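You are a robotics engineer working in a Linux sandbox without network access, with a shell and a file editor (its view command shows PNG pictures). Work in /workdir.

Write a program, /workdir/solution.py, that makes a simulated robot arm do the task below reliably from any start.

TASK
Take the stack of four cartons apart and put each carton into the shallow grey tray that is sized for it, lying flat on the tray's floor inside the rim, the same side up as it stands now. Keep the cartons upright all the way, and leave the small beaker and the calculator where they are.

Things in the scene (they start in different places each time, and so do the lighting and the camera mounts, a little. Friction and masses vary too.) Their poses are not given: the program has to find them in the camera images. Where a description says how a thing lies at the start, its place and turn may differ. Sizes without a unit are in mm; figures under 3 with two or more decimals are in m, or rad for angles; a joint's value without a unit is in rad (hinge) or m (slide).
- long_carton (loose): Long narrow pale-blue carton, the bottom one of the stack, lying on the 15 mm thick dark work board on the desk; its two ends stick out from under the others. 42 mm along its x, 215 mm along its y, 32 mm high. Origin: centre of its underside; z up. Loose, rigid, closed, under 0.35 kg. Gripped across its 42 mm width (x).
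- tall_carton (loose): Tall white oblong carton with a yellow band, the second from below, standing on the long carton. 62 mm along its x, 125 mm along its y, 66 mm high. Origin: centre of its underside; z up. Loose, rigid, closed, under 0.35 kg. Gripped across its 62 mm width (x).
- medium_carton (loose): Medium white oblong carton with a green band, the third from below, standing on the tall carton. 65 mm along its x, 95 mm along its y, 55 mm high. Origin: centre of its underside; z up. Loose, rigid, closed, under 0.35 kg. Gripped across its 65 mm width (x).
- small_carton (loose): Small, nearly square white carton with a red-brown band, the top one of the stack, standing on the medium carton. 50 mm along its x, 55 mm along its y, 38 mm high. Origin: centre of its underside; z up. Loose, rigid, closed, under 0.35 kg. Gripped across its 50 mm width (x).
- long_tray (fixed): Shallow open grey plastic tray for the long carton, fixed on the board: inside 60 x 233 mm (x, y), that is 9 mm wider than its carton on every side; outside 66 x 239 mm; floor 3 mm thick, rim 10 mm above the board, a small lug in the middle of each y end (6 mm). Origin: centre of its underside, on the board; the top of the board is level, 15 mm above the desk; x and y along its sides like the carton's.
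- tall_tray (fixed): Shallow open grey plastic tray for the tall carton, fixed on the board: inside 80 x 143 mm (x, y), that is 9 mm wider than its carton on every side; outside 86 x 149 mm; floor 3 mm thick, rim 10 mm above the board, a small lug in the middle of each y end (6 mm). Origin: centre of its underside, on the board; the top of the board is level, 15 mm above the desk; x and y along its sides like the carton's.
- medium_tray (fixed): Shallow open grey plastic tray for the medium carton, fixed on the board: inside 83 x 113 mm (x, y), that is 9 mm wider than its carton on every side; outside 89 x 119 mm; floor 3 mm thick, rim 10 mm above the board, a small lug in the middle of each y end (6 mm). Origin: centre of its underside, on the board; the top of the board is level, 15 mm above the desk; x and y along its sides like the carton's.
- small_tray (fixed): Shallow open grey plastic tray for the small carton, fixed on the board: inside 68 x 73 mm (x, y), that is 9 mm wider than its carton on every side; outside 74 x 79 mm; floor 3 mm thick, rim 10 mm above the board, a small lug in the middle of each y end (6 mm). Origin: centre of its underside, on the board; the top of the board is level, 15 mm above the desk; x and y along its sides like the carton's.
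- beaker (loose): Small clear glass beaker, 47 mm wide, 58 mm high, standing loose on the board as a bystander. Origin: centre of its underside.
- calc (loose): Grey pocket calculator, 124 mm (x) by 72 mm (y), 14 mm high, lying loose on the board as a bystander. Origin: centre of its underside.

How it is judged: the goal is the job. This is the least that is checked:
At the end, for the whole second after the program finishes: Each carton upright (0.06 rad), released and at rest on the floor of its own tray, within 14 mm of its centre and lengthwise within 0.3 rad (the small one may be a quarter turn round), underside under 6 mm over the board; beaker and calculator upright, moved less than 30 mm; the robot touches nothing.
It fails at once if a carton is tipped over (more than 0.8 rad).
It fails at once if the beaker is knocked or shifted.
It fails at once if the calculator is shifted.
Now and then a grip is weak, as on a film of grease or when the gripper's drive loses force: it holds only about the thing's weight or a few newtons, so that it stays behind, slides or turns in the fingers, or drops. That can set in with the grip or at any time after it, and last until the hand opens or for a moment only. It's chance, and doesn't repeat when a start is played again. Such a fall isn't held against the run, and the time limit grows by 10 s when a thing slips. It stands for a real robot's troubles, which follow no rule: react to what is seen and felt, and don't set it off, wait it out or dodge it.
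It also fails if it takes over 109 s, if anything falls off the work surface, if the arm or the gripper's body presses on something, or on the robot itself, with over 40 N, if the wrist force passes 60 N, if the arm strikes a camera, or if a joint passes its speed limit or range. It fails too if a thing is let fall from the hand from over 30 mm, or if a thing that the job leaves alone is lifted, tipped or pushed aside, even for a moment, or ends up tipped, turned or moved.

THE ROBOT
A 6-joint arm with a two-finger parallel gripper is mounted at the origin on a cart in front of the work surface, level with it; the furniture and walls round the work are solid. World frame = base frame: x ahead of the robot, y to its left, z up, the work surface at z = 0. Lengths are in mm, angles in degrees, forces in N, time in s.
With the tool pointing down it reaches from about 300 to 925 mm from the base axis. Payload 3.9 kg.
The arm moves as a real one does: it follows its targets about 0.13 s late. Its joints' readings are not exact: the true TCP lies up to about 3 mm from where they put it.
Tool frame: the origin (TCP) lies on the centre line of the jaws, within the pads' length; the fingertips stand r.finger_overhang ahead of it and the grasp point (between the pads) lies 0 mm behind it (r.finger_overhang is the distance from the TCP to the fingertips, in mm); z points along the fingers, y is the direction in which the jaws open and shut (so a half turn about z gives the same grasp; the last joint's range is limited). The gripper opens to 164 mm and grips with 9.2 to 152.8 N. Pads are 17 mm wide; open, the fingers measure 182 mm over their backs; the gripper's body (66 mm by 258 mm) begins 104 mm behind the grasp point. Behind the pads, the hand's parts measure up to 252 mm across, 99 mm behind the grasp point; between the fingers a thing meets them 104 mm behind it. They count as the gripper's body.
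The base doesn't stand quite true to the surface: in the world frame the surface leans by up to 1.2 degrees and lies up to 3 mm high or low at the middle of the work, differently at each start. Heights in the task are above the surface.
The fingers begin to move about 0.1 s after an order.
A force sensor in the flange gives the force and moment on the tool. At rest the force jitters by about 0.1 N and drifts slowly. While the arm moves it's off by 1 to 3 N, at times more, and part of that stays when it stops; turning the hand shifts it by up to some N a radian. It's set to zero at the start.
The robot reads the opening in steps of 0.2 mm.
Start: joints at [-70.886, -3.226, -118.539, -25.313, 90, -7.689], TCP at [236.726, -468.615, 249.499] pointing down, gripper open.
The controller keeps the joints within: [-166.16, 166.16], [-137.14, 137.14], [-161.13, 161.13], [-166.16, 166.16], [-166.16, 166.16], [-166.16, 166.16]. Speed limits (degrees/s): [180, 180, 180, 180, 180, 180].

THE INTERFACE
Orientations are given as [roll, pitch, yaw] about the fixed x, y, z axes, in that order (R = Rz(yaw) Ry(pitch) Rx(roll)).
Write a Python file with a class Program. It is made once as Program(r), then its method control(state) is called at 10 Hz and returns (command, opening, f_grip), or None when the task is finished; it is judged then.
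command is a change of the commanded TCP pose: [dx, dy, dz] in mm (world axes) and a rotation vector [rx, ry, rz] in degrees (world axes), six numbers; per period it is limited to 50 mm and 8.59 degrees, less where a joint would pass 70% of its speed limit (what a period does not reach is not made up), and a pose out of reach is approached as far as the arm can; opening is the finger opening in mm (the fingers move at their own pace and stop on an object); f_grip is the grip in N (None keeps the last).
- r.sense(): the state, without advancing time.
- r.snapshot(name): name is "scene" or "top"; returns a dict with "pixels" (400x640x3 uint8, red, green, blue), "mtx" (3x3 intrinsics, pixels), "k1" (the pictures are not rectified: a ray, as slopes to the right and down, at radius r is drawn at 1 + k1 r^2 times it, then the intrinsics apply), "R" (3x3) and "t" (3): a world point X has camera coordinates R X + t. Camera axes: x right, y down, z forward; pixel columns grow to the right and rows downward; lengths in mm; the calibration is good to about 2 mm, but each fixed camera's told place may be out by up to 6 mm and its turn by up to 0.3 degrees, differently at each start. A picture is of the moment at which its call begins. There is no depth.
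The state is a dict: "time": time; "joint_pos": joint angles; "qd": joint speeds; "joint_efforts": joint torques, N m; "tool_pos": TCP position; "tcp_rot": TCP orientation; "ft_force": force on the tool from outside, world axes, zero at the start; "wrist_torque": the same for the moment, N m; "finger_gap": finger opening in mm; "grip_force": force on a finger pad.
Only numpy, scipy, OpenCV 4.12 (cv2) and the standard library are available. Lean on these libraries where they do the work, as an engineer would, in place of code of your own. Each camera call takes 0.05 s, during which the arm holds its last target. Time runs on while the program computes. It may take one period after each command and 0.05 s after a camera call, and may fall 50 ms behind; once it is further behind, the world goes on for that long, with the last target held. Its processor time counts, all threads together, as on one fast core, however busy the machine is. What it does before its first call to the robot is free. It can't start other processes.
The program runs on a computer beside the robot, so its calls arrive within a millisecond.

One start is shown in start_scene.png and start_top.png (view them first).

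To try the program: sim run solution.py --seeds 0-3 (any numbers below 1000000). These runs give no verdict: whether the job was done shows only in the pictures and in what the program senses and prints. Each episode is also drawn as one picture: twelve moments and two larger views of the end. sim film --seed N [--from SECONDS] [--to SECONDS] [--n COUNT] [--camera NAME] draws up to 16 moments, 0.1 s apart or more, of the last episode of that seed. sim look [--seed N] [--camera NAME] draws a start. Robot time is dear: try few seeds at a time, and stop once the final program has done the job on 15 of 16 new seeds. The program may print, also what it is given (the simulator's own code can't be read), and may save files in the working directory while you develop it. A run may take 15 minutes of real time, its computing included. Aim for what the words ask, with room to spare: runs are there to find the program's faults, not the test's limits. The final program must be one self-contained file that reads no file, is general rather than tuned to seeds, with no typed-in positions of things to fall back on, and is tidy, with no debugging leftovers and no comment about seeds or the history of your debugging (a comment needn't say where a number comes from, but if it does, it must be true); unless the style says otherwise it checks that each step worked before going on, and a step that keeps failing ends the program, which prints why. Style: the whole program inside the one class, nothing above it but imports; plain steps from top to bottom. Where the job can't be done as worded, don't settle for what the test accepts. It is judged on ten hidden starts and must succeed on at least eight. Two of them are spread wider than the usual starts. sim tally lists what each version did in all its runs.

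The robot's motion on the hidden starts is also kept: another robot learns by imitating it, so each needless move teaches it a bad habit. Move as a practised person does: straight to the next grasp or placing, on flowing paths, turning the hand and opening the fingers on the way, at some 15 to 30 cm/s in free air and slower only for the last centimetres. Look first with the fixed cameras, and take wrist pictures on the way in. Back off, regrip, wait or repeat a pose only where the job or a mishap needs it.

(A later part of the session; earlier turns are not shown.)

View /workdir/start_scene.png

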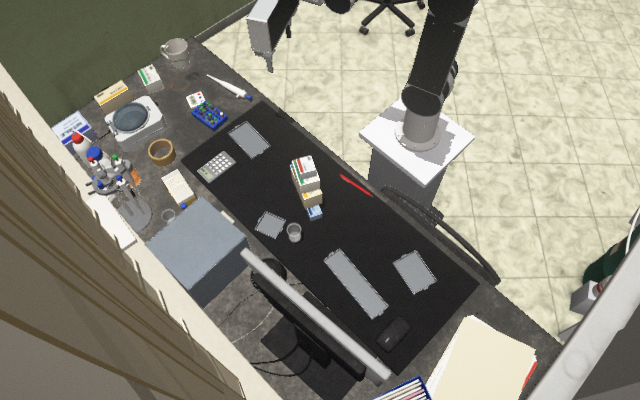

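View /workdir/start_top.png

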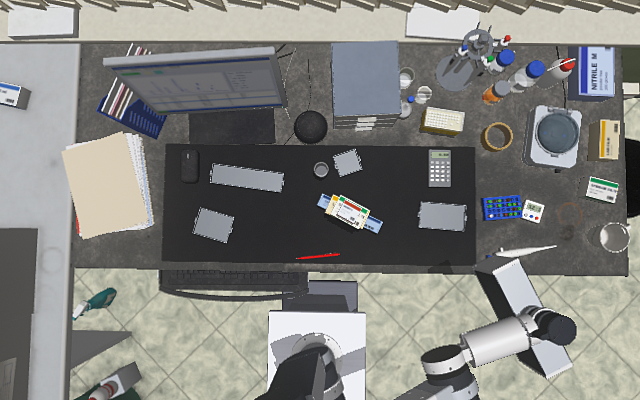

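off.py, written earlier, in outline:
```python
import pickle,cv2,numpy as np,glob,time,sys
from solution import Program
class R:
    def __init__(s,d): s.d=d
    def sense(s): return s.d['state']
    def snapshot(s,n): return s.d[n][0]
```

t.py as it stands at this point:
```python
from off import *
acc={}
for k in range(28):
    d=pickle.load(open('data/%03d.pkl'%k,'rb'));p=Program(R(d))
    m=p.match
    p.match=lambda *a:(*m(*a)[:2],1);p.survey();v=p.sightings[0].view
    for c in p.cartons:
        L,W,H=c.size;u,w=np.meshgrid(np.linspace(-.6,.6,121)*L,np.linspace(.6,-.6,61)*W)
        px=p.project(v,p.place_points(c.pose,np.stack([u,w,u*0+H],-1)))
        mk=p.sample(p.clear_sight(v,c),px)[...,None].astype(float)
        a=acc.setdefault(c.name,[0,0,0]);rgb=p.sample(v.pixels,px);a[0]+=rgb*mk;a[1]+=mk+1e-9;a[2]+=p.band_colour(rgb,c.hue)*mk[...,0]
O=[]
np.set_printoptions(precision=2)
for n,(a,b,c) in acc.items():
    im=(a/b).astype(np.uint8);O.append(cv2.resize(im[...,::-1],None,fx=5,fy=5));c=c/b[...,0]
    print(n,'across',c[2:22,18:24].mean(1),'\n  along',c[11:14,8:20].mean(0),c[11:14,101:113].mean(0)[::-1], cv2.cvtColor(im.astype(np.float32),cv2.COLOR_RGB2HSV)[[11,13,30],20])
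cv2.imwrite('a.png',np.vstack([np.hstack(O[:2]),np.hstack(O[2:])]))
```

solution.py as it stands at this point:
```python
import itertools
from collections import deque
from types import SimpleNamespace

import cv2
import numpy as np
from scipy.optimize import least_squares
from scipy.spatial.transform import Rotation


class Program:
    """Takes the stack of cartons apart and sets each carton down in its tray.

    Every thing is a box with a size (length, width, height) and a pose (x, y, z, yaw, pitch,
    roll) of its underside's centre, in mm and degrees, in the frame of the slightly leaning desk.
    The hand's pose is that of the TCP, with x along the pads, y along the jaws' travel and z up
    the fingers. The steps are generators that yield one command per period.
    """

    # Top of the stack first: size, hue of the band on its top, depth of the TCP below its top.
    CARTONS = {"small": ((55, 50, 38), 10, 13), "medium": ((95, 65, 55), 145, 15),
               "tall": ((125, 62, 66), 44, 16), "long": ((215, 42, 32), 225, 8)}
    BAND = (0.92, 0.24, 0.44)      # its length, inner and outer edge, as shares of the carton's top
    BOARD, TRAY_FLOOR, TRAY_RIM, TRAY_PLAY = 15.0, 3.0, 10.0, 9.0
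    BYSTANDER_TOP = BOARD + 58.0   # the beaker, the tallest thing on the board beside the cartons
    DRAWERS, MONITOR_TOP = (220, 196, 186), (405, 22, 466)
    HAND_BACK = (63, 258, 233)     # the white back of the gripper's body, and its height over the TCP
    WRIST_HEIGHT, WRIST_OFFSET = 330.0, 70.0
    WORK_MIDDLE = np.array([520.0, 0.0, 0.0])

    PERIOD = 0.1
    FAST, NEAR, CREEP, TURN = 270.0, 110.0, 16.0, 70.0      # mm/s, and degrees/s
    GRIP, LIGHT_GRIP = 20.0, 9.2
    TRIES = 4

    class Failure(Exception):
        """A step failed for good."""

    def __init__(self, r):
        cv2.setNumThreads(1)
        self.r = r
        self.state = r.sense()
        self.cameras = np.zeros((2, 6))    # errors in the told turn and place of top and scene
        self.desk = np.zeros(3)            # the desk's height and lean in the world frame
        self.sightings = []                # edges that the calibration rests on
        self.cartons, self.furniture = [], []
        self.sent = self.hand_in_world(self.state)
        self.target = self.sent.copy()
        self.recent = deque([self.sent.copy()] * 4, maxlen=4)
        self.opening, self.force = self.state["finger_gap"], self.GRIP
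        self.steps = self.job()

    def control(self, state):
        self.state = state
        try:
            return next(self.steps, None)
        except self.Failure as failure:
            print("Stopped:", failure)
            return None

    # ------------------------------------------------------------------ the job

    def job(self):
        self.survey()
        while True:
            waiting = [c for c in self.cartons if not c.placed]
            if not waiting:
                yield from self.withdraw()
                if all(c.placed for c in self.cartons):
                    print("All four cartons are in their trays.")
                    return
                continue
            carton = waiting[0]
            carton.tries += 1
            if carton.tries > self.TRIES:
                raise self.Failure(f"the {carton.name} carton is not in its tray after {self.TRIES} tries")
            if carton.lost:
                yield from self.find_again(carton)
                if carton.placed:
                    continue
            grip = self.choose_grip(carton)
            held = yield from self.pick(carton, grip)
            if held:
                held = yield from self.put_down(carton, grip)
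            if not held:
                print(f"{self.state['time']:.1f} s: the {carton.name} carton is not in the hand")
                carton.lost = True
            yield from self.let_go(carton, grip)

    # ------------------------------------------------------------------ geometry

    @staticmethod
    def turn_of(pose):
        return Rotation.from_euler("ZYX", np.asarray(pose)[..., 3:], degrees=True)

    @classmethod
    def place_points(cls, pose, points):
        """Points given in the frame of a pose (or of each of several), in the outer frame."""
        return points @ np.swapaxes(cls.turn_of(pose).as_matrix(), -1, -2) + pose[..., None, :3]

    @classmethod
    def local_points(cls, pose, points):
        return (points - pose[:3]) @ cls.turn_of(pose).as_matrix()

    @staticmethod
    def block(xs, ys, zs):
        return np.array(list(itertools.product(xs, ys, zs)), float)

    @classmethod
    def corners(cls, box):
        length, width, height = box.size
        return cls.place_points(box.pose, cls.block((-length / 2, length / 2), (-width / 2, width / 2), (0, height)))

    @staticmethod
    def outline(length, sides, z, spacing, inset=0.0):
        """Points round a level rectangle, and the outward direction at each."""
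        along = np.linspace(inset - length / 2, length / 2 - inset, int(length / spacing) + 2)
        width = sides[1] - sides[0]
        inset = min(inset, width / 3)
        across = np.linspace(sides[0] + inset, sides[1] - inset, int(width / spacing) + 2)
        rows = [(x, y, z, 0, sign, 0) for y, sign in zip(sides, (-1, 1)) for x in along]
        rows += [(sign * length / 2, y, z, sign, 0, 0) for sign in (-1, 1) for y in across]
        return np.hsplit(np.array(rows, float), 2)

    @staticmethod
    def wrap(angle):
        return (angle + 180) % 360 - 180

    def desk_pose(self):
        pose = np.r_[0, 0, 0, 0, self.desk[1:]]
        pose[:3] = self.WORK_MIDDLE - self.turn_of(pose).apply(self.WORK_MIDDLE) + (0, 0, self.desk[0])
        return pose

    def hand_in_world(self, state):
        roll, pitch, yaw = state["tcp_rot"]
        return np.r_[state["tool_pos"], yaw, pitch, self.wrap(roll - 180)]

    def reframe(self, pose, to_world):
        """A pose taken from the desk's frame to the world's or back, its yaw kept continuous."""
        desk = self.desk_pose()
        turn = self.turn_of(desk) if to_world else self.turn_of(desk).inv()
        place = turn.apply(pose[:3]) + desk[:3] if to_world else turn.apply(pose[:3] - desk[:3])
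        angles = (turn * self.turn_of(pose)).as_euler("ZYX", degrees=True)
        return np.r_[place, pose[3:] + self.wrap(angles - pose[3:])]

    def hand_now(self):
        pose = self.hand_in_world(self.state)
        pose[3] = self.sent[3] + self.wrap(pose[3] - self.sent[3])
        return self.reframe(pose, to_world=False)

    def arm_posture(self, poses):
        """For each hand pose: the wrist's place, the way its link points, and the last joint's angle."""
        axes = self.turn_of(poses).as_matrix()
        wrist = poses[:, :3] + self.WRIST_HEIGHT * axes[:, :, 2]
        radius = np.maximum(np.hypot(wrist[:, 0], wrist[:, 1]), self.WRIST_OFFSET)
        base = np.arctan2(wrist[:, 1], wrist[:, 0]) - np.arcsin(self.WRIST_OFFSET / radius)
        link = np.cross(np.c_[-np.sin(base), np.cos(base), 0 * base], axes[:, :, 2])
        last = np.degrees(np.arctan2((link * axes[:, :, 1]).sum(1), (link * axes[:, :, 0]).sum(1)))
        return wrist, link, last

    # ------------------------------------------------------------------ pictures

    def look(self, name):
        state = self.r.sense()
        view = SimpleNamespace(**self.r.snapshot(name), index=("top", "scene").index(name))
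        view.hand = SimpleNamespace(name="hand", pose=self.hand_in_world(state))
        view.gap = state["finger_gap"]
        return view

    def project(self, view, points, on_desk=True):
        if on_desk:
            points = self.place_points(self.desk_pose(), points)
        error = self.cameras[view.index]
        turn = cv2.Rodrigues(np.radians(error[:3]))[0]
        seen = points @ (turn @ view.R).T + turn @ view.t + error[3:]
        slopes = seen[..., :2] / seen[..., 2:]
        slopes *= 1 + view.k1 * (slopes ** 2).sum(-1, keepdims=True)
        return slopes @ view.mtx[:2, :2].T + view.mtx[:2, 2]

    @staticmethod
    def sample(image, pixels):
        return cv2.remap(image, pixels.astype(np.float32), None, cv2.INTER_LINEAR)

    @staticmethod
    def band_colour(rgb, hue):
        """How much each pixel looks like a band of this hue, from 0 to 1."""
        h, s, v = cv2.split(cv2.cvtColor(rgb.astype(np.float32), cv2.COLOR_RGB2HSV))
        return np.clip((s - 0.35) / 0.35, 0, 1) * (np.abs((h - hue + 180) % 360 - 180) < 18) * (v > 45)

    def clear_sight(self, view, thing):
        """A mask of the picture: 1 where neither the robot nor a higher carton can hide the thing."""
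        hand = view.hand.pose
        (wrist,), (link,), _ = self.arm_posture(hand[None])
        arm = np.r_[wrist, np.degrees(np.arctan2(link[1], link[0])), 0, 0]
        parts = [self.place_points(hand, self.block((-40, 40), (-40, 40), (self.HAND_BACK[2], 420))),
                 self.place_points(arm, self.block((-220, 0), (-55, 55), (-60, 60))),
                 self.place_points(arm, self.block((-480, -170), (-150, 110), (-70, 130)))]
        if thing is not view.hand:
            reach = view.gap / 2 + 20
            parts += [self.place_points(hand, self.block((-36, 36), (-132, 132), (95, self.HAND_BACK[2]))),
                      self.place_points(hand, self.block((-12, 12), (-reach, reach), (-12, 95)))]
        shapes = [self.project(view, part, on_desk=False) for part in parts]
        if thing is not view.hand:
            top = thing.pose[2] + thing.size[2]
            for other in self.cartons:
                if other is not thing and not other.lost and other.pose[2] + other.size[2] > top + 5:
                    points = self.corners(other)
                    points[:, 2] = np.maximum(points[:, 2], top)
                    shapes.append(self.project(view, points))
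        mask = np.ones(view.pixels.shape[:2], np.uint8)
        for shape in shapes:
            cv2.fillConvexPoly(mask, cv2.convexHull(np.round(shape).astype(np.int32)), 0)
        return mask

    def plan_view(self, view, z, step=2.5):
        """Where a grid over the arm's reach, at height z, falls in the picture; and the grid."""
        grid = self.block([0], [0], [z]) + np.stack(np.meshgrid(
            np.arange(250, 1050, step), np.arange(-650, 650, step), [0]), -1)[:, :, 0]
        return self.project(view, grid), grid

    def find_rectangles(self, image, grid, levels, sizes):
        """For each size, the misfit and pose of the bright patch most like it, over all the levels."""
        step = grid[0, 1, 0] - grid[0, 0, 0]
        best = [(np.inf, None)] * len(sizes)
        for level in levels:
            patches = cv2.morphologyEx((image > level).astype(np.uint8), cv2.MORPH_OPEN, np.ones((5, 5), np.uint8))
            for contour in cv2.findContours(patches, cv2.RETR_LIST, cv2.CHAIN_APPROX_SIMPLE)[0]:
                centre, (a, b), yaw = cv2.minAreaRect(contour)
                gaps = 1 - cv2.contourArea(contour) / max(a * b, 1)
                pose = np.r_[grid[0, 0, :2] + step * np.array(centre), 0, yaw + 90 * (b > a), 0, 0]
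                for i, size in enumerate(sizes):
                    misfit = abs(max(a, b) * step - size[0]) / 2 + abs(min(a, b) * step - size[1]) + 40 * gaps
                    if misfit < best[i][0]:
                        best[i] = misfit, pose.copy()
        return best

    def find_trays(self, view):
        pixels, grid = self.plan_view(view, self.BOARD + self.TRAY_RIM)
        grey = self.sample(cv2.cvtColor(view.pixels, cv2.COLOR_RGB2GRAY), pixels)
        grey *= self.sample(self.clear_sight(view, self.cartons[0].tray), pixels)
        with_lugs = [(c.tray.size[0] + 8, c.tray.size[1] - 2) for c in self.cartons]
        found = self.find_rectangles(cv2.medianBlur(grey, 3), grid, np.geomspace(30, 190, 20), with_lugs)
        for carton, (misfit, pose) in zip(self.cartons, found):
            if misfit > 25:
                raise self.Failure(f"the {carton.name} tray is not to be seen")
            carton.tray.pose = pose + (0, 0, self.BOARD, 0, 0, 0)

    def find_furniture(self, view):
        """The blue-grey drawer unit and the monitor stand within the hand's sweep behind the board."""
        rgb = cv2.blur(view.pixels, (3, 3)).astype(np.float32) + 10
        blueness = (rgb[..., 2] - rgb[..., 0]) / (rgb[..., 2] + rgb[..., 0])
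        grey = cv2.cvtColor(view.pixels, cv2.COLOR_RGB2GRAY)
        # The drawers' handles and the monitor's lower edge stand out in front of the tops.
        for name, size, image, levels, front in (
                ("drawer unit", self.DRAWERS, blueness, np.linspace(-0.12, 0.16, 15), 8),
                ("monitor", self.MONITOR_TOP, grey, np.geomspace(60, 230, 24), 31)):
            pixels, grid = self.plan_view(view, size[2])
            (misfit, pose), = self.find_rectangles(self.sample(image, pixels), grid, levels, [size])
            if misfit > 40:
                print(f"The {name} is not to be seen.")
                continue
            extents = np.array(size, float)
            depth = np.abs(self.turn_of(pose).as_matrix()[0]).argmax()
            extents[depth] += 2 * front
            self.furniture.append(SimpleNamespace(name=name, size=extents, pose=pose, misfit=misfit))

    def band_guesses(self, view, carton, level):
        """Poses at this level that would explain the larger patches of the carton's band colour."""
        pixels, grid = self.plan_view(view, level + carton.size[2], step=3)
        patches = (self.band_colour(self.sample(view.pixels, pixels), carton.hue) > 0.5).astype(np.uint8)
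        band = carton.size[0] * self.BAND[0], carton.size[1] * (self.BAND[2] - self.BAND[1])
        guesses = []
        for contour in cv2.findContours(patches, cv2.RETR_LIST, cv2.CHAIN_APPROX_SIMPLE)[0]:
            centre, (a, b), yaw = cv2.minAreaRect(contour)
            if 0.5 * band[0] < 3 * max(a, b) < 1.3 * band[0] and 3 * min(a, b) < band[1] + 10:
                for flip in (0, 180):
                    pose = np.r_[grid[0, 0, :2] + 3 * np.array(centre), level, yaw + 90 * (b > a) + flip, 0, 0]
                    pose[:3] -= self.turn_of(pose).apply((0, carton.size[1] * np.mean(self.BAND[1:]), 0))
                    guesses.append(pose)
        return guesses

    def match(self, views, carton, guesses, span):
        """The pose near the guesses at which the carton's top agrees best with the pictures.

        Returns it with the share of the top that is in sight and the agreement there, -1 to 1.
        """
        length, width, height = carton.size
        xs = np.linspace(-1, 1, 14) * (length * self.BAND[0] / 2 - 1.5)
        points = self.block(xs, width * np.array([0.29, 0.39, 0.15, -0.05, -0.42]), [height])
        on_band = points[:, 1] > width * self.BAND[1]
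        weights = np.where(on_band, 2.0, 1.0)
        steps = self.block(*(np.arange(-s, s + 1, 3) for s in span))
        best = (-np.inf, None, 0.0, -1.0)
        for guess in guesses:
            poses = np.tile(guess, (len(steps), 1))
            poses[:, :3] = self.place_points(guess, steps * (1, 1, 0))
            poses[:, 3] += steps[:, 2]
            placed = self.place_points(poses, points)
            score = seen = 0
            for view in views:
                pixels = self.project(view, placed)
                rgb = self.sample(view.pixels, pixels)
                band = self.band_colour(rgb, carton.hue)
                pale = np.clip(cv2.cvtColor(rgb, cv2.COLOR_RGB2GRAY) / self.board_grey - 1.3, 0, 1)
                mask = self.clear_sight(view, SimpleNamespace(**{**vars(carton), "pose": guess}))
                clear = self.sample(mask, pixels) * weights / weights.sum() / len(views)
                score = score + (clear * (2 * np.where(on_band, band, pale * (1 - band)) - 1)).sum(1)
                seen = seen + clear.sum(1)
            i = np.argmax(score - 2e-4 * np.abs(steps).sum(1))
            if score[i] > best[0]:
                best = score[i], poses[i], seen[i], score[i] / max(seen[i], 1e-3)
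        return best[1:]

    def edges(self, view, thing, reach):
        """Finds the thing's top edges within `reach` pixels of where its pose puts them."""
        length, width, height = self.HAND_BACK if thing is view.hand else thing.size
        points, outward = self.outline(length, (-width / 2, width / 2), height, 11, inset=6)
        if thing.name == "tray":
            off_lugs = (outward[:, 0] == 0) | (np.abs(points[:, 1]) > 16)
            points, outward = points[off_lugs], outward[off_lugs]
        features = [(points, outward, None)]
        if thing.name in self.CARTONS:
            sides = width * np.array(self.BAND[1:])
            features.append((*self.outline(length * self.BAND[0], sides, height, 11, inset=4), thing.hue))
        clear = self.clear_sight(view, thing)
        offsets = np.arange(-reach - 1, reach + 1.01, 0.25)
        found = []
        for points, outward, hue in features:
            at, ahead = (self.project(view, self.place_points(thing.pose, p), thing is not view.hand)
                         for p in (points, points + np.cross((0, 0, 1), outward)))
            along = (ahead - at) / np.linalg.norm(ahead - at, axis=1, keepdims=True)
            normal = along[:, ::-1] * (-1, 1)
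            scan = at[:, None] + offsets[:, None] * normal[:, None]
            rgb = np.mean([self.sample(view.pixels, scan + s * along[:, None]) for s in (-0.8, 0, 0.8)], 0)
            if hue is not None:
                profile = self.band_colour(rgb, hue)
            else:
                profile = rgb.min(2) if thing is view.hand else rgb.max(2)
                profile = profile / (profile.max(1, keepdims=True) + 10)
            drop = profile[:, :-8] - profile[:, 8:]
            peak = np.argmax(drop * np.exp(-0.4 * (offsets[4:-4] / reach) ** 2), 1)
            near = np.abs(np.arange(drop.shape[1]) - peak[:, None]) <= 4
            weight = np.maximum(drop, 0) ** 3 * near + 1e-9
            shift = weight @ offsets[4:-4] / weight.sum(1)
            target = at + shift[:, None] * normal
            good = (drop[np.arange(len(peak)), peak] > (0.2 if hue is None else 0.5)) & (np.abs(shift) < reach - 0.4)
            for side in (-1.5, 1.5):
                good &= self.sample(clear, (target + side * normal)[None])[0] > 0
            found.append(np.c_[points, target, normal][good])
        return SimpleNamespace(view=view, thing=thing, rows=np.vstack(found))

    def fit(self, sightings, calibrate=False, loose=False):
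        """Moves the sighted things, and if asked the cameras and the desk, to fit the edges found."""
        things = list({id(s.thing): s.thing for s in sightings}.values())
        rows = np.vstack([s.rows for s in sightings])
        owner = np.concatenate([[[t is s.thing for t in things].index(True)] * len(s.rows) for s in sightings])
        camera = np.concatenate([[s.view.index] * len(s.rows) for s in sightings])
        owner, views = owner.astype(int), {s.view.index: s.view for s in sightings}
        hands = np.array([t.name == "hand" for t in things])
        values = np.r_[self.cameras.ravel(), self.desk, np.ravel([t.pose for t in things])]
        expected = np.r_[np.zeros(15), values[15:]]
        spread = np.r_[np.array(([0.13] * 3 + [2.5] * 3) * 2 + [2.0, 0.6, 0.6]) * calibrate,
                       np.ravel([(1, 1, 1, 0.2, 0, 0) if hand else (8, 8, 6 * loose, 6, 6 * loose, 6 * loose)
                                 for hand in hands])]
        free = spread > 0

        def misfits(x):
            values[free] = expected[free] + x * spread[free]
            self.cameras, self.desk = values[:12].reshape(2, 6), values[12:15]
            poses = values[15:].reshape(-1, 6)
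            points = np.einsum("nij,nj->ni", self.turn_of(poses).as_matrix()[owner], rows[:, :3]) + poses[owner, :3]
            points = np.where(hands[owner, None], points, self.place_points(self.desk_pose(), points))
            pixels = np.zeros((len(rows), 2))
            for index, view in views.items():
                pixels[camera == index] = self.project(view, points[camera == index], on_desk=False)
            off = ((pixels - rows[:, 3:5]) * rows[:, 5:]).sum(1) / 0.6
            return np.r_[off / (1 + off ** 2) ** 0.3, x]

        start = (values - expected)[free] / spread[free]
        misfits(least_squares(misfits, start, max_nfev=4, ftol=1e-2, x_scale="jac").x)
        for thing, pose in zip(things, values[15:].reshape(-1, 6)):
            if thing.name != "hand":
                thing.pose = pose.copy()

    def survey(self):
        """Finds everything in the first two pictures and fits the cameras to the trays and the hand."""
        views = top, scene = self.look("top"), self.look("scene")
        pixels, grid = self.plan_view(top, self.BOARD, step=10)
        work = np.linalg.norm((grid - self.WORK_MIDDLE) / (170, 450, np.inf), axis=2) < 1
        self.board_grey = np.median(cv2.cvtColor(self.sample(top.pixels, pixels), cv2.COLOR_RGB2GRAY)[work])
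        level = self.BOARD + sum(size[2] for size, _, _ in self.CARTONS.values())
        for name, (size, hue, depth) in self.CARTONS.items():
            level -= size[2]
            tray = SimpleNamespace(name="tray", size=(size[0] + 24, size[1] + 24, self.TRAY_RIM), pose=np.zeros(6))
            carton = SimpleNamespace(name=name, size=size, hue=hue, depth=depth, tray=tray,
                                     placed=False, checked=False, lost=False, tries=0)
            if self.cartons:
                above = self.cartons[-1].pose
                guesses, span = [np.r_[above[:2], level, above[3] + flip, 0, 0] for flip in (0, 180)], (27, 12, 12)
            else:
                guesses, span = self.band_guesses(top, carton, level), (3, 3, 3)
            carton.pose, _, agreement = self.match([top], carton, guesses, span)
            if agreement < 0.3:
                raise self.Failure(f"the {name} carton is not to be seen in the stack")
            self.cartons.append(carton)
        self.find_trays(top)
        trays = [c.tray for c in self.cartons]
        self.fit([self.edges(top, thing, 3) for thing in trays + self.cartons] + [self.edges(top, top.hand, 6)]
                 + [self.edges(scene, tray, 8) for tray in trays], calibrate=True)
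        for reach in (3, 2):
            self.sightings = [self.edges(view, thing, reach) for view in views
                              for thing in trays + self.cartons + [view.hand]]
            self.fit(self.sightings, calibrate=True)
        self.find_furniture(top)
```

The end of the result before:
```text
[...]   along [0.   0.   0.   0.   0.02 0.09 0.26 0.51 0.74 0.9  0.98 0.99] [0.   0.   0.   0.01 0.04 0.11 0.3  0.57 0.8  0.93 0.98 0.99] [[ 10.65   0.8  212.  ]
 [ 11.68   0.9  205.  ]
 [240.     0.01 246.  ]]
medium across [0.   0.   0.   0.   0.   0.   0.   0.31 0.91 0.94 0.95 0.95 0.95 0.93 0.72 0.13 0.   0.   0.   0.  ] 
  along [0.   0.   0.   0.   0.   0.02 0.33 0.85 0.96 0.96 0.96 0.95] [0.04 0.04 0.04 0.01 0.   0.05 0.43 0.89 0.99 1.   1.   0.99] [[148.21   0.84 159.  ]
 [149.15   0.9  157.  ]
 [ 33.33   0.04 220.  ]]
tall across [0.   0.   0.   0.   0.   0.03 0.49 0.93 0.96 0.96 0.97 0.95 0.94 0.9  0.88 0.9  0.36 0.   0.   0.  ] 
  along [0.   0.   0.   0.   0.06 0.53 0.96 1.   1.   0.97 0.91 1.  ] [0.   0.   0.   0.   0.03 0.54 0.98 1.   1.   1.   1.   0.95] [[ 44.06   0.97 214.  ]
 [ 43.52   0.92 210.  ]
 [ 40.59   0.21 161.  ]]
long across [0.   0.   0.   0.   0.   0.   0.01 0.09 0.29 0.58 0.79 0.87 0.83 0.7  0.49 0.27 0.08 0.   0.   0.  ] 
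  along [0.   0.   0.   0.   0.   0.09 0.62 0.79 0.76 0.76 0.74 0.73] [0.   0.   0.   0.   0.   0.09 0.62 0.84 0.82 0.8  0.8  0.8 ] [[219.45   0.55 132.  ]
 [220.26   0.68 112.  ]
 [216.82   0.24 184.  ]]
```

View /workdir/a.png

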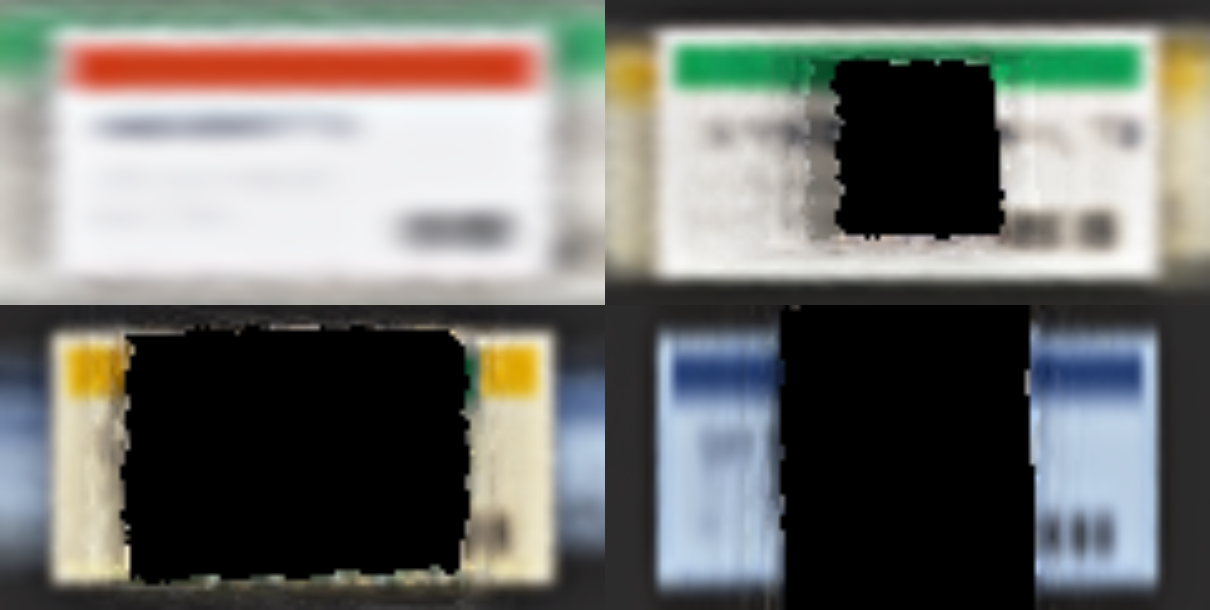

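```bash
cd /workdir; python3 - <<'E'
s=open('solution.py').read()
s=s.replace("BAND = (0.92, 0.24, 0.44)      #","BAND = (0.93, 0.255, 0.415)    #")
s=s.replace("(s - 0.35) / 0.35","(s - 0.35) / 0.27").replace("[0.29, 0.39, 0.15, -0.05, -0.42]","[0.305, 0.365, 0.17, -0.05, -0.42]")
s=s.replace("cv2.cvtColor(rgb, cv2.COLOR_RGB2GRAY) / self.board_grey - 1.3","rgb.max(2) / self.board_grey - 1.3")
s=s.replace('"long": ((215, 42, 32), 225, 8)','"long": ((215, 42, 32), 221, 8)').replace("(95, 65, 55), 145","(95, 65, 55), 148")
s=s.replace("15), 8),","15), 16),")
s=s.replace("GRIP, LIGHT_GRIP = 20.0, 9.2","GRIP, LIGHT_GRIP = 16.0, 9.2")
a=s.index("        self.sent = self.hand_in_world"); b=s.index("    def control")
s=s[:a]+'''        self.sent = self.hand_in_world(self.state)           # the commanded pose, in the world frame
        self.target = self.sent.copy()                       # the unsmoothed set point, in the desk's
        self.recent = deque([self.sent.copy()] * 4, maxlen=4)
        self.forces = deque([self.state["ft_force"]], maxlen=6)
        self.opening, self.force = self.state["finger_gap"], self.GRIP
        self.steps = self.job()

'''+s[b:]
s=s.replace("        self.state = state\n        try:","        self.state = state\n        self.forces.append(state[\"ft_force\"])\n        try:")
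a=s.index("    def job(self):"); b=s.index("    # ------------------------------------------------------------------ geometry")
s=s[:a]+'''    def job(self):
        self.survey()
        self.target = self.reframe(self.sent, to_world=False)
        while not all(c.checked for c in self.cartons):
            waiting = [c for c in self.cartons if not c.placed]
            if not waiting:
                yield from self.withdraw()
            elif waiting[0].lost:
                yield from self.find_again(waiting[0])
            else:
                yield from self.move_carton(waiting[0])
        print("All four cartons are in their trays.")

    def move_carton(self, carton):
        carton.tries += 1
        if carton.tries > self.TRIES:
            raise self.Failure(f"the {carton.name} carton is not in its tray after {self.TRIES} tries")
        grip = self.choose_grip(carton)
        trouble = yield from self.pick(carton, grip)
        if not trouble:
            trouble = yield from self.put_down(carton, grip)
        if trouble:
            print(f"{self.state['time']:.1f} s, {carton.name} carton: {trouble}")
            for other in self.cartons:
                other.checked = False
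        carton.placed, carton.lost = not trouble, bool(trouble)
        yield from self.let_go(grip)

    def pick(self, carton, grip):
        """Goes to the carton and closes on it. Returns what went wrong, if anything."""
        if (yield from self.travel(grip.approach, grip.opening)) or (
                yield from self.follow([grip.pick], self.NEAR, self.touched)) or (
                yield from self.settle(self.touched)):
            return "the hand met something on the way in"
        self.opening, self.force = 0.0, self.GRIP + 0.8 * abs(grip.shift)
        yield from self.hold(2)
        views = self.look("top"), self.look("scene")
        if self.sightings:
            self.sightings += [self.edges(view, view.hand, 3) for view in views]
            self.fit(self.sightings, calibrate=True)
            self.sightings = []
        self.check_placed(views)
        for _ in range(10):
            yield from self.hold(1)
            if self.state["grip_force"] > self.force / 2:
                break
        print("DBG grip", carton.name, self.state["time"], self.state["finger_gap"], self.state["grip_force"], self.local_points(carton.pose, self.hand_now()[:3]).round(1), self.state["ft_force"].round(1))
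        if abs(self.state["finger_gap"] - grip.span) > 3.5:
            return f"the jaws closed to {self.state['finger_gap']:.0f} mm, not {grip.span} mm"
        pads = Rotation.from_euler("z", grip.turn, degrees=True).apply((1, 0, 0))
        grip.shift = self.local_points(carton.pose, self.hand_now()[:3]) @ pads
        return None

    def put_down(self, carton, grip):
        """Carries the carton to its tray and lowers it by feel. Returns what went wrong, if anything."""
        def dropped():
            return self.state["finger_gap"] < grip.span - 6

        def stopped():
            return dropped() or self.touched()

        def above(height):
            return goal + (0, 0, height, 0, 0, 0)

        for detour in (0, 25, 50):
            route = self.route(self.target, self.hand_for(carton, grip.rest, grip), grip.span, carton, grip, detour)
            goal = route.end
            if not (yield from self.travel(route, 0.0, dropped)) or dropped():
                break
        else:
            raise self.Failure(f"the way to the {carton.name} tray is blocked")
        for height, speed in ((22, self.NEAR), (5, self.NEAR / 2), (-6, self.CREEP)):
            if dropped() or (yield from self.follow([above(height)], speed, stopped)):
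                break
        else:
            yield from self.settle(stopped)
        early = self.hand_now()[2] - goal[2]
        print("DBG down", carton.name, self.state["time"], round(early, 1), (self.forces[-1] - self.forces[0]).round(1))
        if early > 4 and not dropped():
            # It may have turned in the fingers: in a light grip, pressing gently lays it flat.
            self.force, start = self.LIGHT_GRIP, self.forces[0][2]
            yield from self.hold(2)
            yield from self.follow([goal], 1.5 * self.CREEP, lambda: dropped() or self.forces[-1][2] - start > 10)
        if dropped():
            return "it slipped out of the fingers"
        carton.pose = grip.rest * (1, 1, 1, 1, 0, 0)
        return f"it touched down {early:.0f} mm early" if early > 4 else None

    def let_go(self, grip):
        """Opens the fingers, and meanwhile looks at the next carton, which is now uncovered."""
        self.opening, self.force = max(grip.span + 14, self.state["finger_gap"]), self.GRIP
        yield from self.hold(1)
        following = next((c for c in self.cartons if not c.placed), None)
        if following and not following.lost:
            seen, agreement = self.locate((self.look("top"), self.look("scene")), following, [following.pose])
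            following.lost = seen > 0.4 and agreement < 0.2
        for _ in range(15):
            yield from self.hold(1)
            if self.state["finger_gap"] > grip.span + 3:
                return
        raise self.Failure("the fingers do not open")

    def withdraw(self):
        """Lifts the hand clear and checks the cartons that have not been seen in their trays yet."""
        yield from self.rise()
        self.check_placed((self.look("top"), self.look("scene")))
        for carton in self.cartons:
            if carton.placed and not carton.checked:
                carton.placed, carton.lost = False, True

    def find_again(self, carton):
        """Looks for a carton after a mishap, moving the arm out of the cameras' way if need be."""
        before = carton.pose.copy()
        yield from self.rise()
        bearing = np.arctan2(self.target[1], self.target[0])
        for aside in (0.0, -0.5, 0.7):
            if aside:
                angle = np.clip(bearing + aside, -1.35, 1.0)
                park = np.r_[400 * np.cos(angle), 400 * np.sin(angle), 230, self.target[3] + np.degrees(angle - bearing), 0, 0]
                yield from self.travel(self.route(self.target, park, self.opening), self.opening)
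                yield from self.settle()
                yield from self.hold(1)
            views = self.look("top"), self.look("scene")
            levels = {self.BOARD + 3} | {round(c.pose[2] + c.size[2]) for c in self.cartons if c is not carton}
            guesses = [g for view in views for level in levels for g in self.band_guesses(view, carton, level)]
            seen, agreement = self.locate(views, carton, [before] + guesses, span=(6, 6, 3), loose=True)
            stayed = np.linalg.norm(carton.pose[:3] - before[:3]) < 6 and not self.in_tray(carton, 15)
            if agreement > self.SURE and seen > (0.3 if stayed or aside > 0 else 0.7):
                carton.lost = False
                carton.placed = self.in_tray(carton)
                return
        raise self.Failure(f"the {carton.name} carton is nowhere to be seen upright")

    def check_placed(self, views):
        for carton in self.cartons:
            if carton.placed and not carton.checked:
                seen, agreement = self.locate(views, carton, [carton.pose], span=(9, 9, 3))
                if seen > self.ENOUGH and agreement > self.SURE:
                    carton.placed = carton.checked = self.in_tray(carton)

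    def in_tray(self, carton, play=TRAY_PLAY - 1):
        underside = self.local_points(carton.tray.pose, self.corners(carton)[::2])
        reach = np.abs(underside[:, :2]).max(0)
        room = np.array(carton.size[:2]) / 2 + play
        fits = np.all(reach < room) or (carton.name == "small" and np.all(reach < room[::-1] + (0, -5)) )
        fits = np.all(reach < room)
        print("DBG tray", carton.name, underside.mean(0).round(1), (room - reach).round(1), carton.pose[4:].round(1))
        return bool(fits and underside[:, 2].max() < self.TRAY_FLOOR + play - 3)

    # ------------------------------------------------------------------ planning

    def hand_for(self, carton, pose, grip):
        """The hand's pose when it has this grip on the carton at this pose."""
        pads = self.turn_of(pose) * Rotation.from_euler("z", grip.turn, degrees=True)
        place = pose[:3] + pads.apply((grip.shift, 0, carton.size[2] - carton.depth))
        return np.r_[place, (pads * Rotation.from_euler("y", grip.lean, degrees=True)).as_euler("ZYX", degrees=True)]

    def hand_points(self, gap):
        """Points on the fingers, and on the gripper's body and the wrist, in the hand's frame."""
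        inner = gap / 2
        fingers = [self.block((-9, 9), (-inner - 9, -inner, inner, inner + 9), [-self.r.finger_overhang]),
                   self.block((-12, 12), (-inner - 22, inner + 22), [50])]
        body = [self.outline(30, (-126, 126), 99, 22)[0], self.outline(66, (-129, 129), 104, 11)[0],
                self.outline(66, (-129, 129), self.HAND_BACK[2], 33)[0], self.block((-40, 40), (-40, 40), (330, 420))]
        return np.vstack(fingers), np.vstack(body)

    def rise_needed(self, points, ignored, margin):
        """How far each set of points must be raised to stay above the cartons and furniture under it."""
        rise = np.full(points.shape[:-2], -np.inf)
        cartons = [(c, margin) for c in self.cartons if c is not ignored and not c.lost]
        for box, grown in cartons + [(f, 5) for f in self.furniture]:
            local = np.abs(self.local_points(box.pose * (1, 1, 1, 1, 0, 0), points))
            over = (local[..., 0] < box.size[0] / 2 + grown) & (local[..., 1] < box.size[1] / 2 + grown)
            rise = np.maximum(rise, np.where(over, box.pose[2] + box.size[2] - points[..., 2], -np.inf).max(-1))
        return rise

    def reachable(self, poses):
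        wrist, link, last = self.arm_posture(poses)
        radius = np.hypot(wrist[:, 0], wrist[:, 1])
        return np.abs(last).max() < 160 and 325 < radius.min() and radius.max() < 880 and link[:, 2].max() < 0.4

    def has_room(self, carton, pose, gap):
        fingers, body = (self.place_points(pose, part) for part in self.hand_points(gap))
        return (self.reachable(pose[None]) and body[:, 2].min() > self.BYSTANDER_TOP + 12
                and self.rise_needed(np.vstack([fingers, body]), carton, 3) < -4)

    def route(self, start, end, gap, carton=None, grip=None, detour=0):
        """The quickest arc from above one pose to above another, clear of all that is under it."""
        start, end = start.copy(), end.copy()
        _, link, last = self.arm_posture(np.array([start, end]))
        swing = np.degrees(np.diff(np.arctan2(link[:, 1], link[:, 0])))[0] - np.diff(last)[0]
        end[3] += 360 * np.round((start[3] + swing - end[3]) / 360)
        points = np.vstack([*self.hand_points(gap), (0, 0, -self.r.finger_overhang)])
        if carton:
            rim = self.outline(carton.size[0], np.array([-0.5, 0.5]) * carton.size[1], 0, 15)[0]
            points = np.vstack([points, self.local_points(self.hand_for(carton, np.zeros(6), grip), rim)])
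        share = np.linspace(0, 1, max(12, int(np.linalg.norm((end - start)[:2]) / 12)))
        best = SimpleNamespace(time=np.inf, end=end, poses=None)
        for bow in (0, 60, -60):
            poses = start + np.outer(share, end - start)
            poses[:, 0] -= bow * np.sin(np.pi * share)
            placed = self.place_points(poses, points)
            rise = np.maximum(self.rise_needed(placed, carton, 12), self.BYSTANDER_TOP - placed[..., 2].min(1))
            floor = poses[:, 2] + rise + self.HEADROOM + detour
            # A carton is lifted straight up far enough to show whether it has come along.
            floor[[0, -1]] = np.maximum(floor[[0, -1]], (start[2] + (45 if carton else 0), end[2]))
            hull = ConvexHull(np.r_[np.c_[share, floor], [(0, -1), (1, -1)]]).vertices
            hull = np.sort(hull[hull < len(share)])
            poses[:, 2] = np.interp(share, share[hull], floor[hull])
            time = self.durations(poses, self.FAST).sum() + (floor[0] - start[2] + floor[-1] - end[2]) / self.NEAR
            if self.reachable(poses) and floor.max() < 400 and time < best.time:
                best.time, best.poses = time, poses
                if floor.max() < max(start[2], end[2], 130) + 80:
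                    break
        return best

    def choose_grip(self, carton):
        """The plainest grip with room for the hand at both ends, and of those the quickest.

        The gripper's body is long, so for a tray close to the furniture the hand has to lean along
        the carton, or grip it by its ends, or as a last resort set it down slightly rolled.
        """
        length, width, _ = carton.size
        kinds = [(0, 0, 0, 0), (0, 10, 5, 0), (0, 20, 10, 0), (90, 0, 0, 0), (0, 30, 20, 0), (0, 0, 20, 0),
                 (0, 35, 35, 0), (0, 0, 0, 3), (0, 40, 50, 0), (0, 40, 65, 0), (0, 0, 0, 7), (0, 0, 0, 12)]
        for spare, (quarter, lean, shift, roll) in itertools.product((24, 10), kinds):
            span = length if quarter else width
            if span + spare > 160 or shift > 0.31 * length:
                continue
            grips = []
            for turn, sign, rest_turn in itertools.product(
                    (quarter, quarter + 180), (1, -1) if lean or shift else (1,),
                    range(0, 360, 90 if carton.name == "small" else 180)):
                grip = SimpleNamespace(turn=turn, lean=sign * lean, shift=sign * shift, span=span, opening=span + spare,
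                                       rest=carton.tray.pose + (0, 0, self.TRAY_FLOOR, rest_turn, 0, 0))
                if roll:
                    grip.rest += (-3, 0, width / 2 * np.sin(np.radians(roll)), 0, 0,
                                  -roll * np.sign(np.sin(np.radians(grip.rest[3]))))
                pick, place = (self.hand_for(carton, pose, grip) for pose in (carton.pose, grip.rest))
                if self.has_room(carton, place, span + 14) and self.has_room(carton, pick, grip.opening):
                    grip.approach = self.route(self.target, pick, grip.opening)
                    grip.pick = grip.approach.end
                    grip.time = grip.approach.time + self.route(grip.pick, place, span, carton, grip).time
                    grips.append(grip)
            grip = min(grips, key=lambda g: g.time, default=None)
            if grip and np.isfinite(grip.time):
                if roll:
                    print(f"No room to set the {carton.name} carton down level: it is rolled by {roll} degrees.")
                print("DBG plan", carton.name, grip.turn, grip.lean, grip.shift, roll, round(grip.time, 1))
                return grip
        raise self.Failure(f"there is no room for the hand to move the {carton.name} carton")

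    # ------------------------------------------------------------------ motion

    def hold(self, periods):
        """Sends the running mean of the last set points, which rounds every corner, start and stop."""
        for _ in range(periods):
            self.recent.append(self.reframe(self.target, to_world=True))
            pose = np.mean(self.recent, axis=0)
            turn = (self.turn_of(pose) * self.turn_of(self.sent).inv()).as_rotvec(degrees=True)
            command, self.sent = np.r_[pose[:3] - self.sent[:3], turn], pose
            yield command, self.opening, self.force

    def durations(self, poses, speed):
        steps = np.diff(poses, axis=0)
        return np.maximum(np.linalg.norm(steps[:, :3], axis=1) / speed, np.linalg.norm(steps[:, 3:], axis=1) / self.TURN)

    def step(self, stop):
        """One period. If `stop` then holds, the arm stays where it is and True is returned."""
        yield from self.hold(1)
        if not (stop and stop()):
            return False
        if self.touched() or self.bumped():
            self.target = self.hand_now()
            self.recent.extend([self.reframe(self.target, to_world=True)] * self.recent.maxlen)
        return True

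    def follow(self, poses, speed, stop=None):
        """Moves the set point through the poses. Returns True if `stop` cut that short."""
        poses = np.vstack([self.target, poses])
        times = np.r_[0, np.cumsum(self.durations(poses, speed))]
        for time in np.linspace(0, times[-1], int(np.ceil(times[-1] / self.PERIOD - 0.1)) + 1)[1:]:
            self.target = np.array([np.interp(time, times, column) for column in poses.T])
            if (yield from self.step(stop)):
                return True
        return False

    def settle(self, stop=None):
        for _ in range(self.recent.maxlen - 1):
            if (yield from self.step(stop)):
                return True
        return False

    def travel(self, route, opening, alarm=None):
        """Goes up and along the route, setting the fingers once clear. Returns True if it had to stop."""
        def stop():
            return self.bumped() or bool(alarm and alarm())

        if route.poses is None:
            raise self.Failure("the arm has no clear way to go")
        if (yield from self.follow(route.poses[:1], self.NEAR, stop)):
            return True
        self.opening = opening
        return (yield from self.follow(route.poses[1:], self.FAST, stop))

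    def rise(self):
        """Lifts the fingertips above a carton that may stand between them, and comes to rest."""
        clear = max(self.BYSTANDER_TOP + 50, self.target[2] + 45 * (self.target[2] < self.low_until))
        yield from self.follow([np.r_[self.target[:2], max(clear, self.target[2]), self.target[3:]]], self.NEAR)
        yield from self.settle()
        yield from self.hold(1)

    def touched(self):
        return self.forces[-1][2] - self.forces[0][2] > 4

    def bumped(self):
        return np.linalg.norm(self.forces[-1] - self.forces[0]) > 14

'''+s[b:]
s=s.replace('''        clear = max(self.BYSTANDER_TOP + 50, self.target[2] + 45 * (self.target[2] < self.low_until))
''','''        tops = [c.pose[2] + c.size[2] for c in self.cartons if np.linalg.norm(c.pose[:2] - self.target[:2]) < 100]
        clear = max(tops + [self.BYSTANDER_TOP]) + self.r.finger_overhang + self.HEADROOM
''')
s=s.replace('''        reach = np.abs(underside[:, :2]).max(0)
        room = np.array(carton.size[:2]) / 2 + play
        fits = np.all(reach < room) or (carton.name == "small" and np.all(reach < room[::-1] + (0, -5)) )
''','''        reach = np.abs(underside[:, :2]).max(0)
        room = np.array(carton.size[:2]) / 2 + play
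''')
s=s.replace("    TRIES = 4\n","    HEADROOM = 24.0\n    ENOUGH, SURE = 0.1, 0.4        # least share of a carton's top in sight, and least agreement there\n    TRIES = 5\n")
s=s.replace("from scipy.spatial.transform","from scipy.spatial import ConvexHull\nfrom scipy.spatial.transform")
s=s.replace("    def survey(self):",'''    def locate(self, views, carton, guesses, span=(9, 6, 6), loose=False):
        """Updates the carton's pose if it is seen well enough. Returns its share in sight and agreement."""
        pose, seen, agreement = self.match(views, carton, guesses, span)
        if seen > self.ENOUGH and agreement > self.SURE:
            carton.pose = pose
            for reach in (3, 2.5, 2)[not loose:]:
                self.fit([self.edges(view, carton, reach) for view in views], loose=loose)
        print("DBG locate", carton.name, round(seen, 2), round(agreement, 2), carton.pose.round(1), (carton.pose - guesses[0]).round(1))
        return seen, agreement

    def survey(self):''')
open('solution.py','w').write(s)
E
cat > t.py <<'E'
from off import *
for k in range(28):
    d=pickle.load(open('data/%03d.pkl'%k,'rb'));p=Program(R(d));p.survey();p.target=p.reframe(p.sent,False);print(k)
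    for c in p.cartons:
        t=time.process_time()
        try:g=p.choose_grip(c)
        except p.Failure as e: print(e,c.tray.pose);break
        t=time.process_time()-t
        r=p.route(g.pick,p.hand_for(c,g.rest,g),g.span,c,g)
        if g.lean or g.turn%180 or t>.1:print('    ',c.tray.pose[[0,1,3]],'cpu %.2f'%t,g.pick,r.end,r.poses[:,2].max())
        p.target=r.end;c.pose=g.rest
E
OMP_NUM_THREADS=1 python3 t.py | sed 's/DBG plan//' | awk '/^[0-9]/{printf "\n"} /^    /{printf "\n%s\n",$0;next} {printf "%s |",$0}'
```

```text

0 | small 180 0 0 0 5.0 | medium 180 0 0 0 4.6 | tall 180 0 0 0 4.4 | long 180 0 0 0 5.0 |
1 | small 0 0 0 0 5.2 | medium 0 0 0 0 4.7 | tall 0 0 0 0 4.8 | long 0 0 0 0 5.3 |
2 | small 180 0 0 0 4.7 | medium 270 0 0 0 4.2 |
     [ 627.8 -193.4  109.2] cpu 0.04 [512.1 -96.8 153.  -12.9   0.    0. ] [ 627.8 -193.4   58.    19.2    0.     0. ] 198.0
 tall 0 0 0 0 4.0 | long 0 0 0 0 5.1 |
3 | small 0 0 0 0 4.9 | medium 0 0 0 0 4.5 | tall 0 0 0 0 4.1 | long 0 35 35 0 4.4 |
     [ 643.5 -162.7   83.3] cpu 0.11 [540.9 101.1  39.  -70.9  35.    0. ] [ 639.4 -197.5   42.   -96.7   35.     0. ] 143.73620979352938

4 | small 0 0 0 0 4.7 | medium 0 0 0 0 3.9 | tall 0 0 0 0 4.0 | long 0 0 0 0 5.0 |
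5 | small 0 0 0 0 6.2 | medium 0 0 0 0 5.2 | tall 0 0 0 0 4.4 | long 0 0 0 0 4.6 |
6 | small 0 0 0 0 4.4 | medium 0 0 0 0 4.5 | tall 0 20 10 0 4.5 |
     [ 617.  -169.6   75.4] cpu 0.04 [502.3   8.8  97.  -43.6  20.    0. ] [ 614.5 -179.3   68.  -104.6   20.     0. ] 147.0
 long 0 0 0 0 4.5 |
7 | small 180 0 0 0 4.7 | medium 180 0 0 0 4.9 | tall 180 0 0 0 4.8 | long 180 0 0 0 4.8 |
8 | small 180 0 0 0 4.9 | medium 0 0 0 0 4.5 | tall 0 0 0 0 4.6 | long 0 0 0 0 5.5 |
9 | small 0 0 0 0 4.7 | medium 0 0 0 0 4.4 | tall 0 0 0 0 4.1 | long 0 0 0 0 4.6 |
10 | small 180 0 0 0 4.1 | medium 180 0 0 0 4.7 | tall 90 0 0 0 4.5 |
     [ 632.  -224.4  103.9] cpu 0.05 [ 454.3  -85.2   97.  -164.8    0.     0. ] [ 632.  -224.4   68.  -166.1    0.     0. ] 147.0
 long 180 0 0 0 5.1 |
11 | small 0 0 0 0 4.7 | medium 0 0 0 0 4.3 | tall 0 0 0 0 4.5 | long 0 0 0 0 4.9 |
12 | small 0 0 0 0 4.5 | medium 0 0 0 0 4.1 | tall 0 0 0 0 3.6 | long 0 0 0 0 4.8 |
13 | small 0 0 0 0 5.2 | medium 0 0 0 0 5.1 | tall 0 20 10 0 4.0 |
     [ 614.1 -239.2   92.4] cpu 0.04 [466.1 -60.3  97.  -87.1  20.    0. ] [ 614.5 -249.2   68.   -87.6   20.     0. ] 147.0
 long 0 0 0 0 4.6 |
14 | small 180 0 0 0 4.8 | medium 180 0 0 0 5.0 | tall 180 0 0 0 4.7 | long 180 0 0 0 4.1 |
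15 | small 0 0 0 0 4.3 | medium 0 0 0 0 5.4 | tall 90 0 0 0 4.9 |
     [ 634.3 -166.2   83.9] cpu 0.03 [ 438.8 -116.4   97.    15.6    0.     0. ] [ 634.3 -166.2   68.    -6.1    0.     0. ] 147.0
 long 0 0 0 0 4.4 |
16 | small 0 0 0 0 4.8 | medium 0 0 0 0 5.0 | tall 0 0 0 0 4.5 | long 0 0 0 0 4.3 |
17 | small 0 0 0 0 4.8 | medium 0 0 0 0 4.1 | tall 0 0 0 0 4.5 | long 0 0 0 0 5.1 |
18 | small 0 0 0 0 4.9 | medium 0 0 0 0 4.8 | tall 0 0 0 0 4.6 | long 0 0 0 0 4.8 |
19 | small 0 0 0 0 4.7 | medium 0 0 0 0 4.4 | tall 0 0 0 0 4.4 | long 0 -10 -5 0 4.9 |
     [ 638.4 -288.    99.7] cpu 0.04 [553.4 -37.1  39.   15.4 -10.   -0. ] [ 639.2 -292.9   42.    99.7  -10.     0. ] 121.0

20 | small 0 0 0 0 4.8 | medium 0 0 0 0 5.0 | tall 0 0 0 0 4.9 | long 0 -30 -20 0 4.7 |
     [ 627.7 -202.    82.6] cpu 0.05 [524.6 -59.9  39.   47.5 -30.    0. ] [ 625.1 -221.9   42.    82.6  -30.    -0. ] 121.00000000000003

21 | small 180 0 0 0 5.1 | medium 180 0 0 0 4.3 | tall 180 0 0 0 4.1 | long 180 0 0 0 4.9 |
22 | small 0 0 0 0 5.8 | medium 0 0 0 0 4.6 | tall 0 0 0 0 4.7 | long 0 0 0 0 5.2 |
23 | small 0 0 0 0 4.8 | medium 0 0 0 0 4.2 | tall 0 0 0 0 3.9 | long 0 0 0 0 4.8 |
24 | small 180 0 0 0 4.2 | medium 180 0 0 0 4.6 | tall 180 0 0 0 5.2 | long 180 0 0 0 5.1 |
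25 | small 180 0 0 0 4.7 | medium 180 0 0 0 4.7 | tall 180 0 0 0 4.6 | long 180 0 0 0 4.9 |
26 | small 180 0 0 0 4.4 | medium 180 0 0 0 4.2 | tall 180 0 0 0 4.4 | long 180 0 0 0 5.3 |
27 | small 0 0 0 0 5.0 | medium 0 0 0 0 4.8 | tall 0 0 0 0 4.5 | long 0 0 0 0 4.4 |
```

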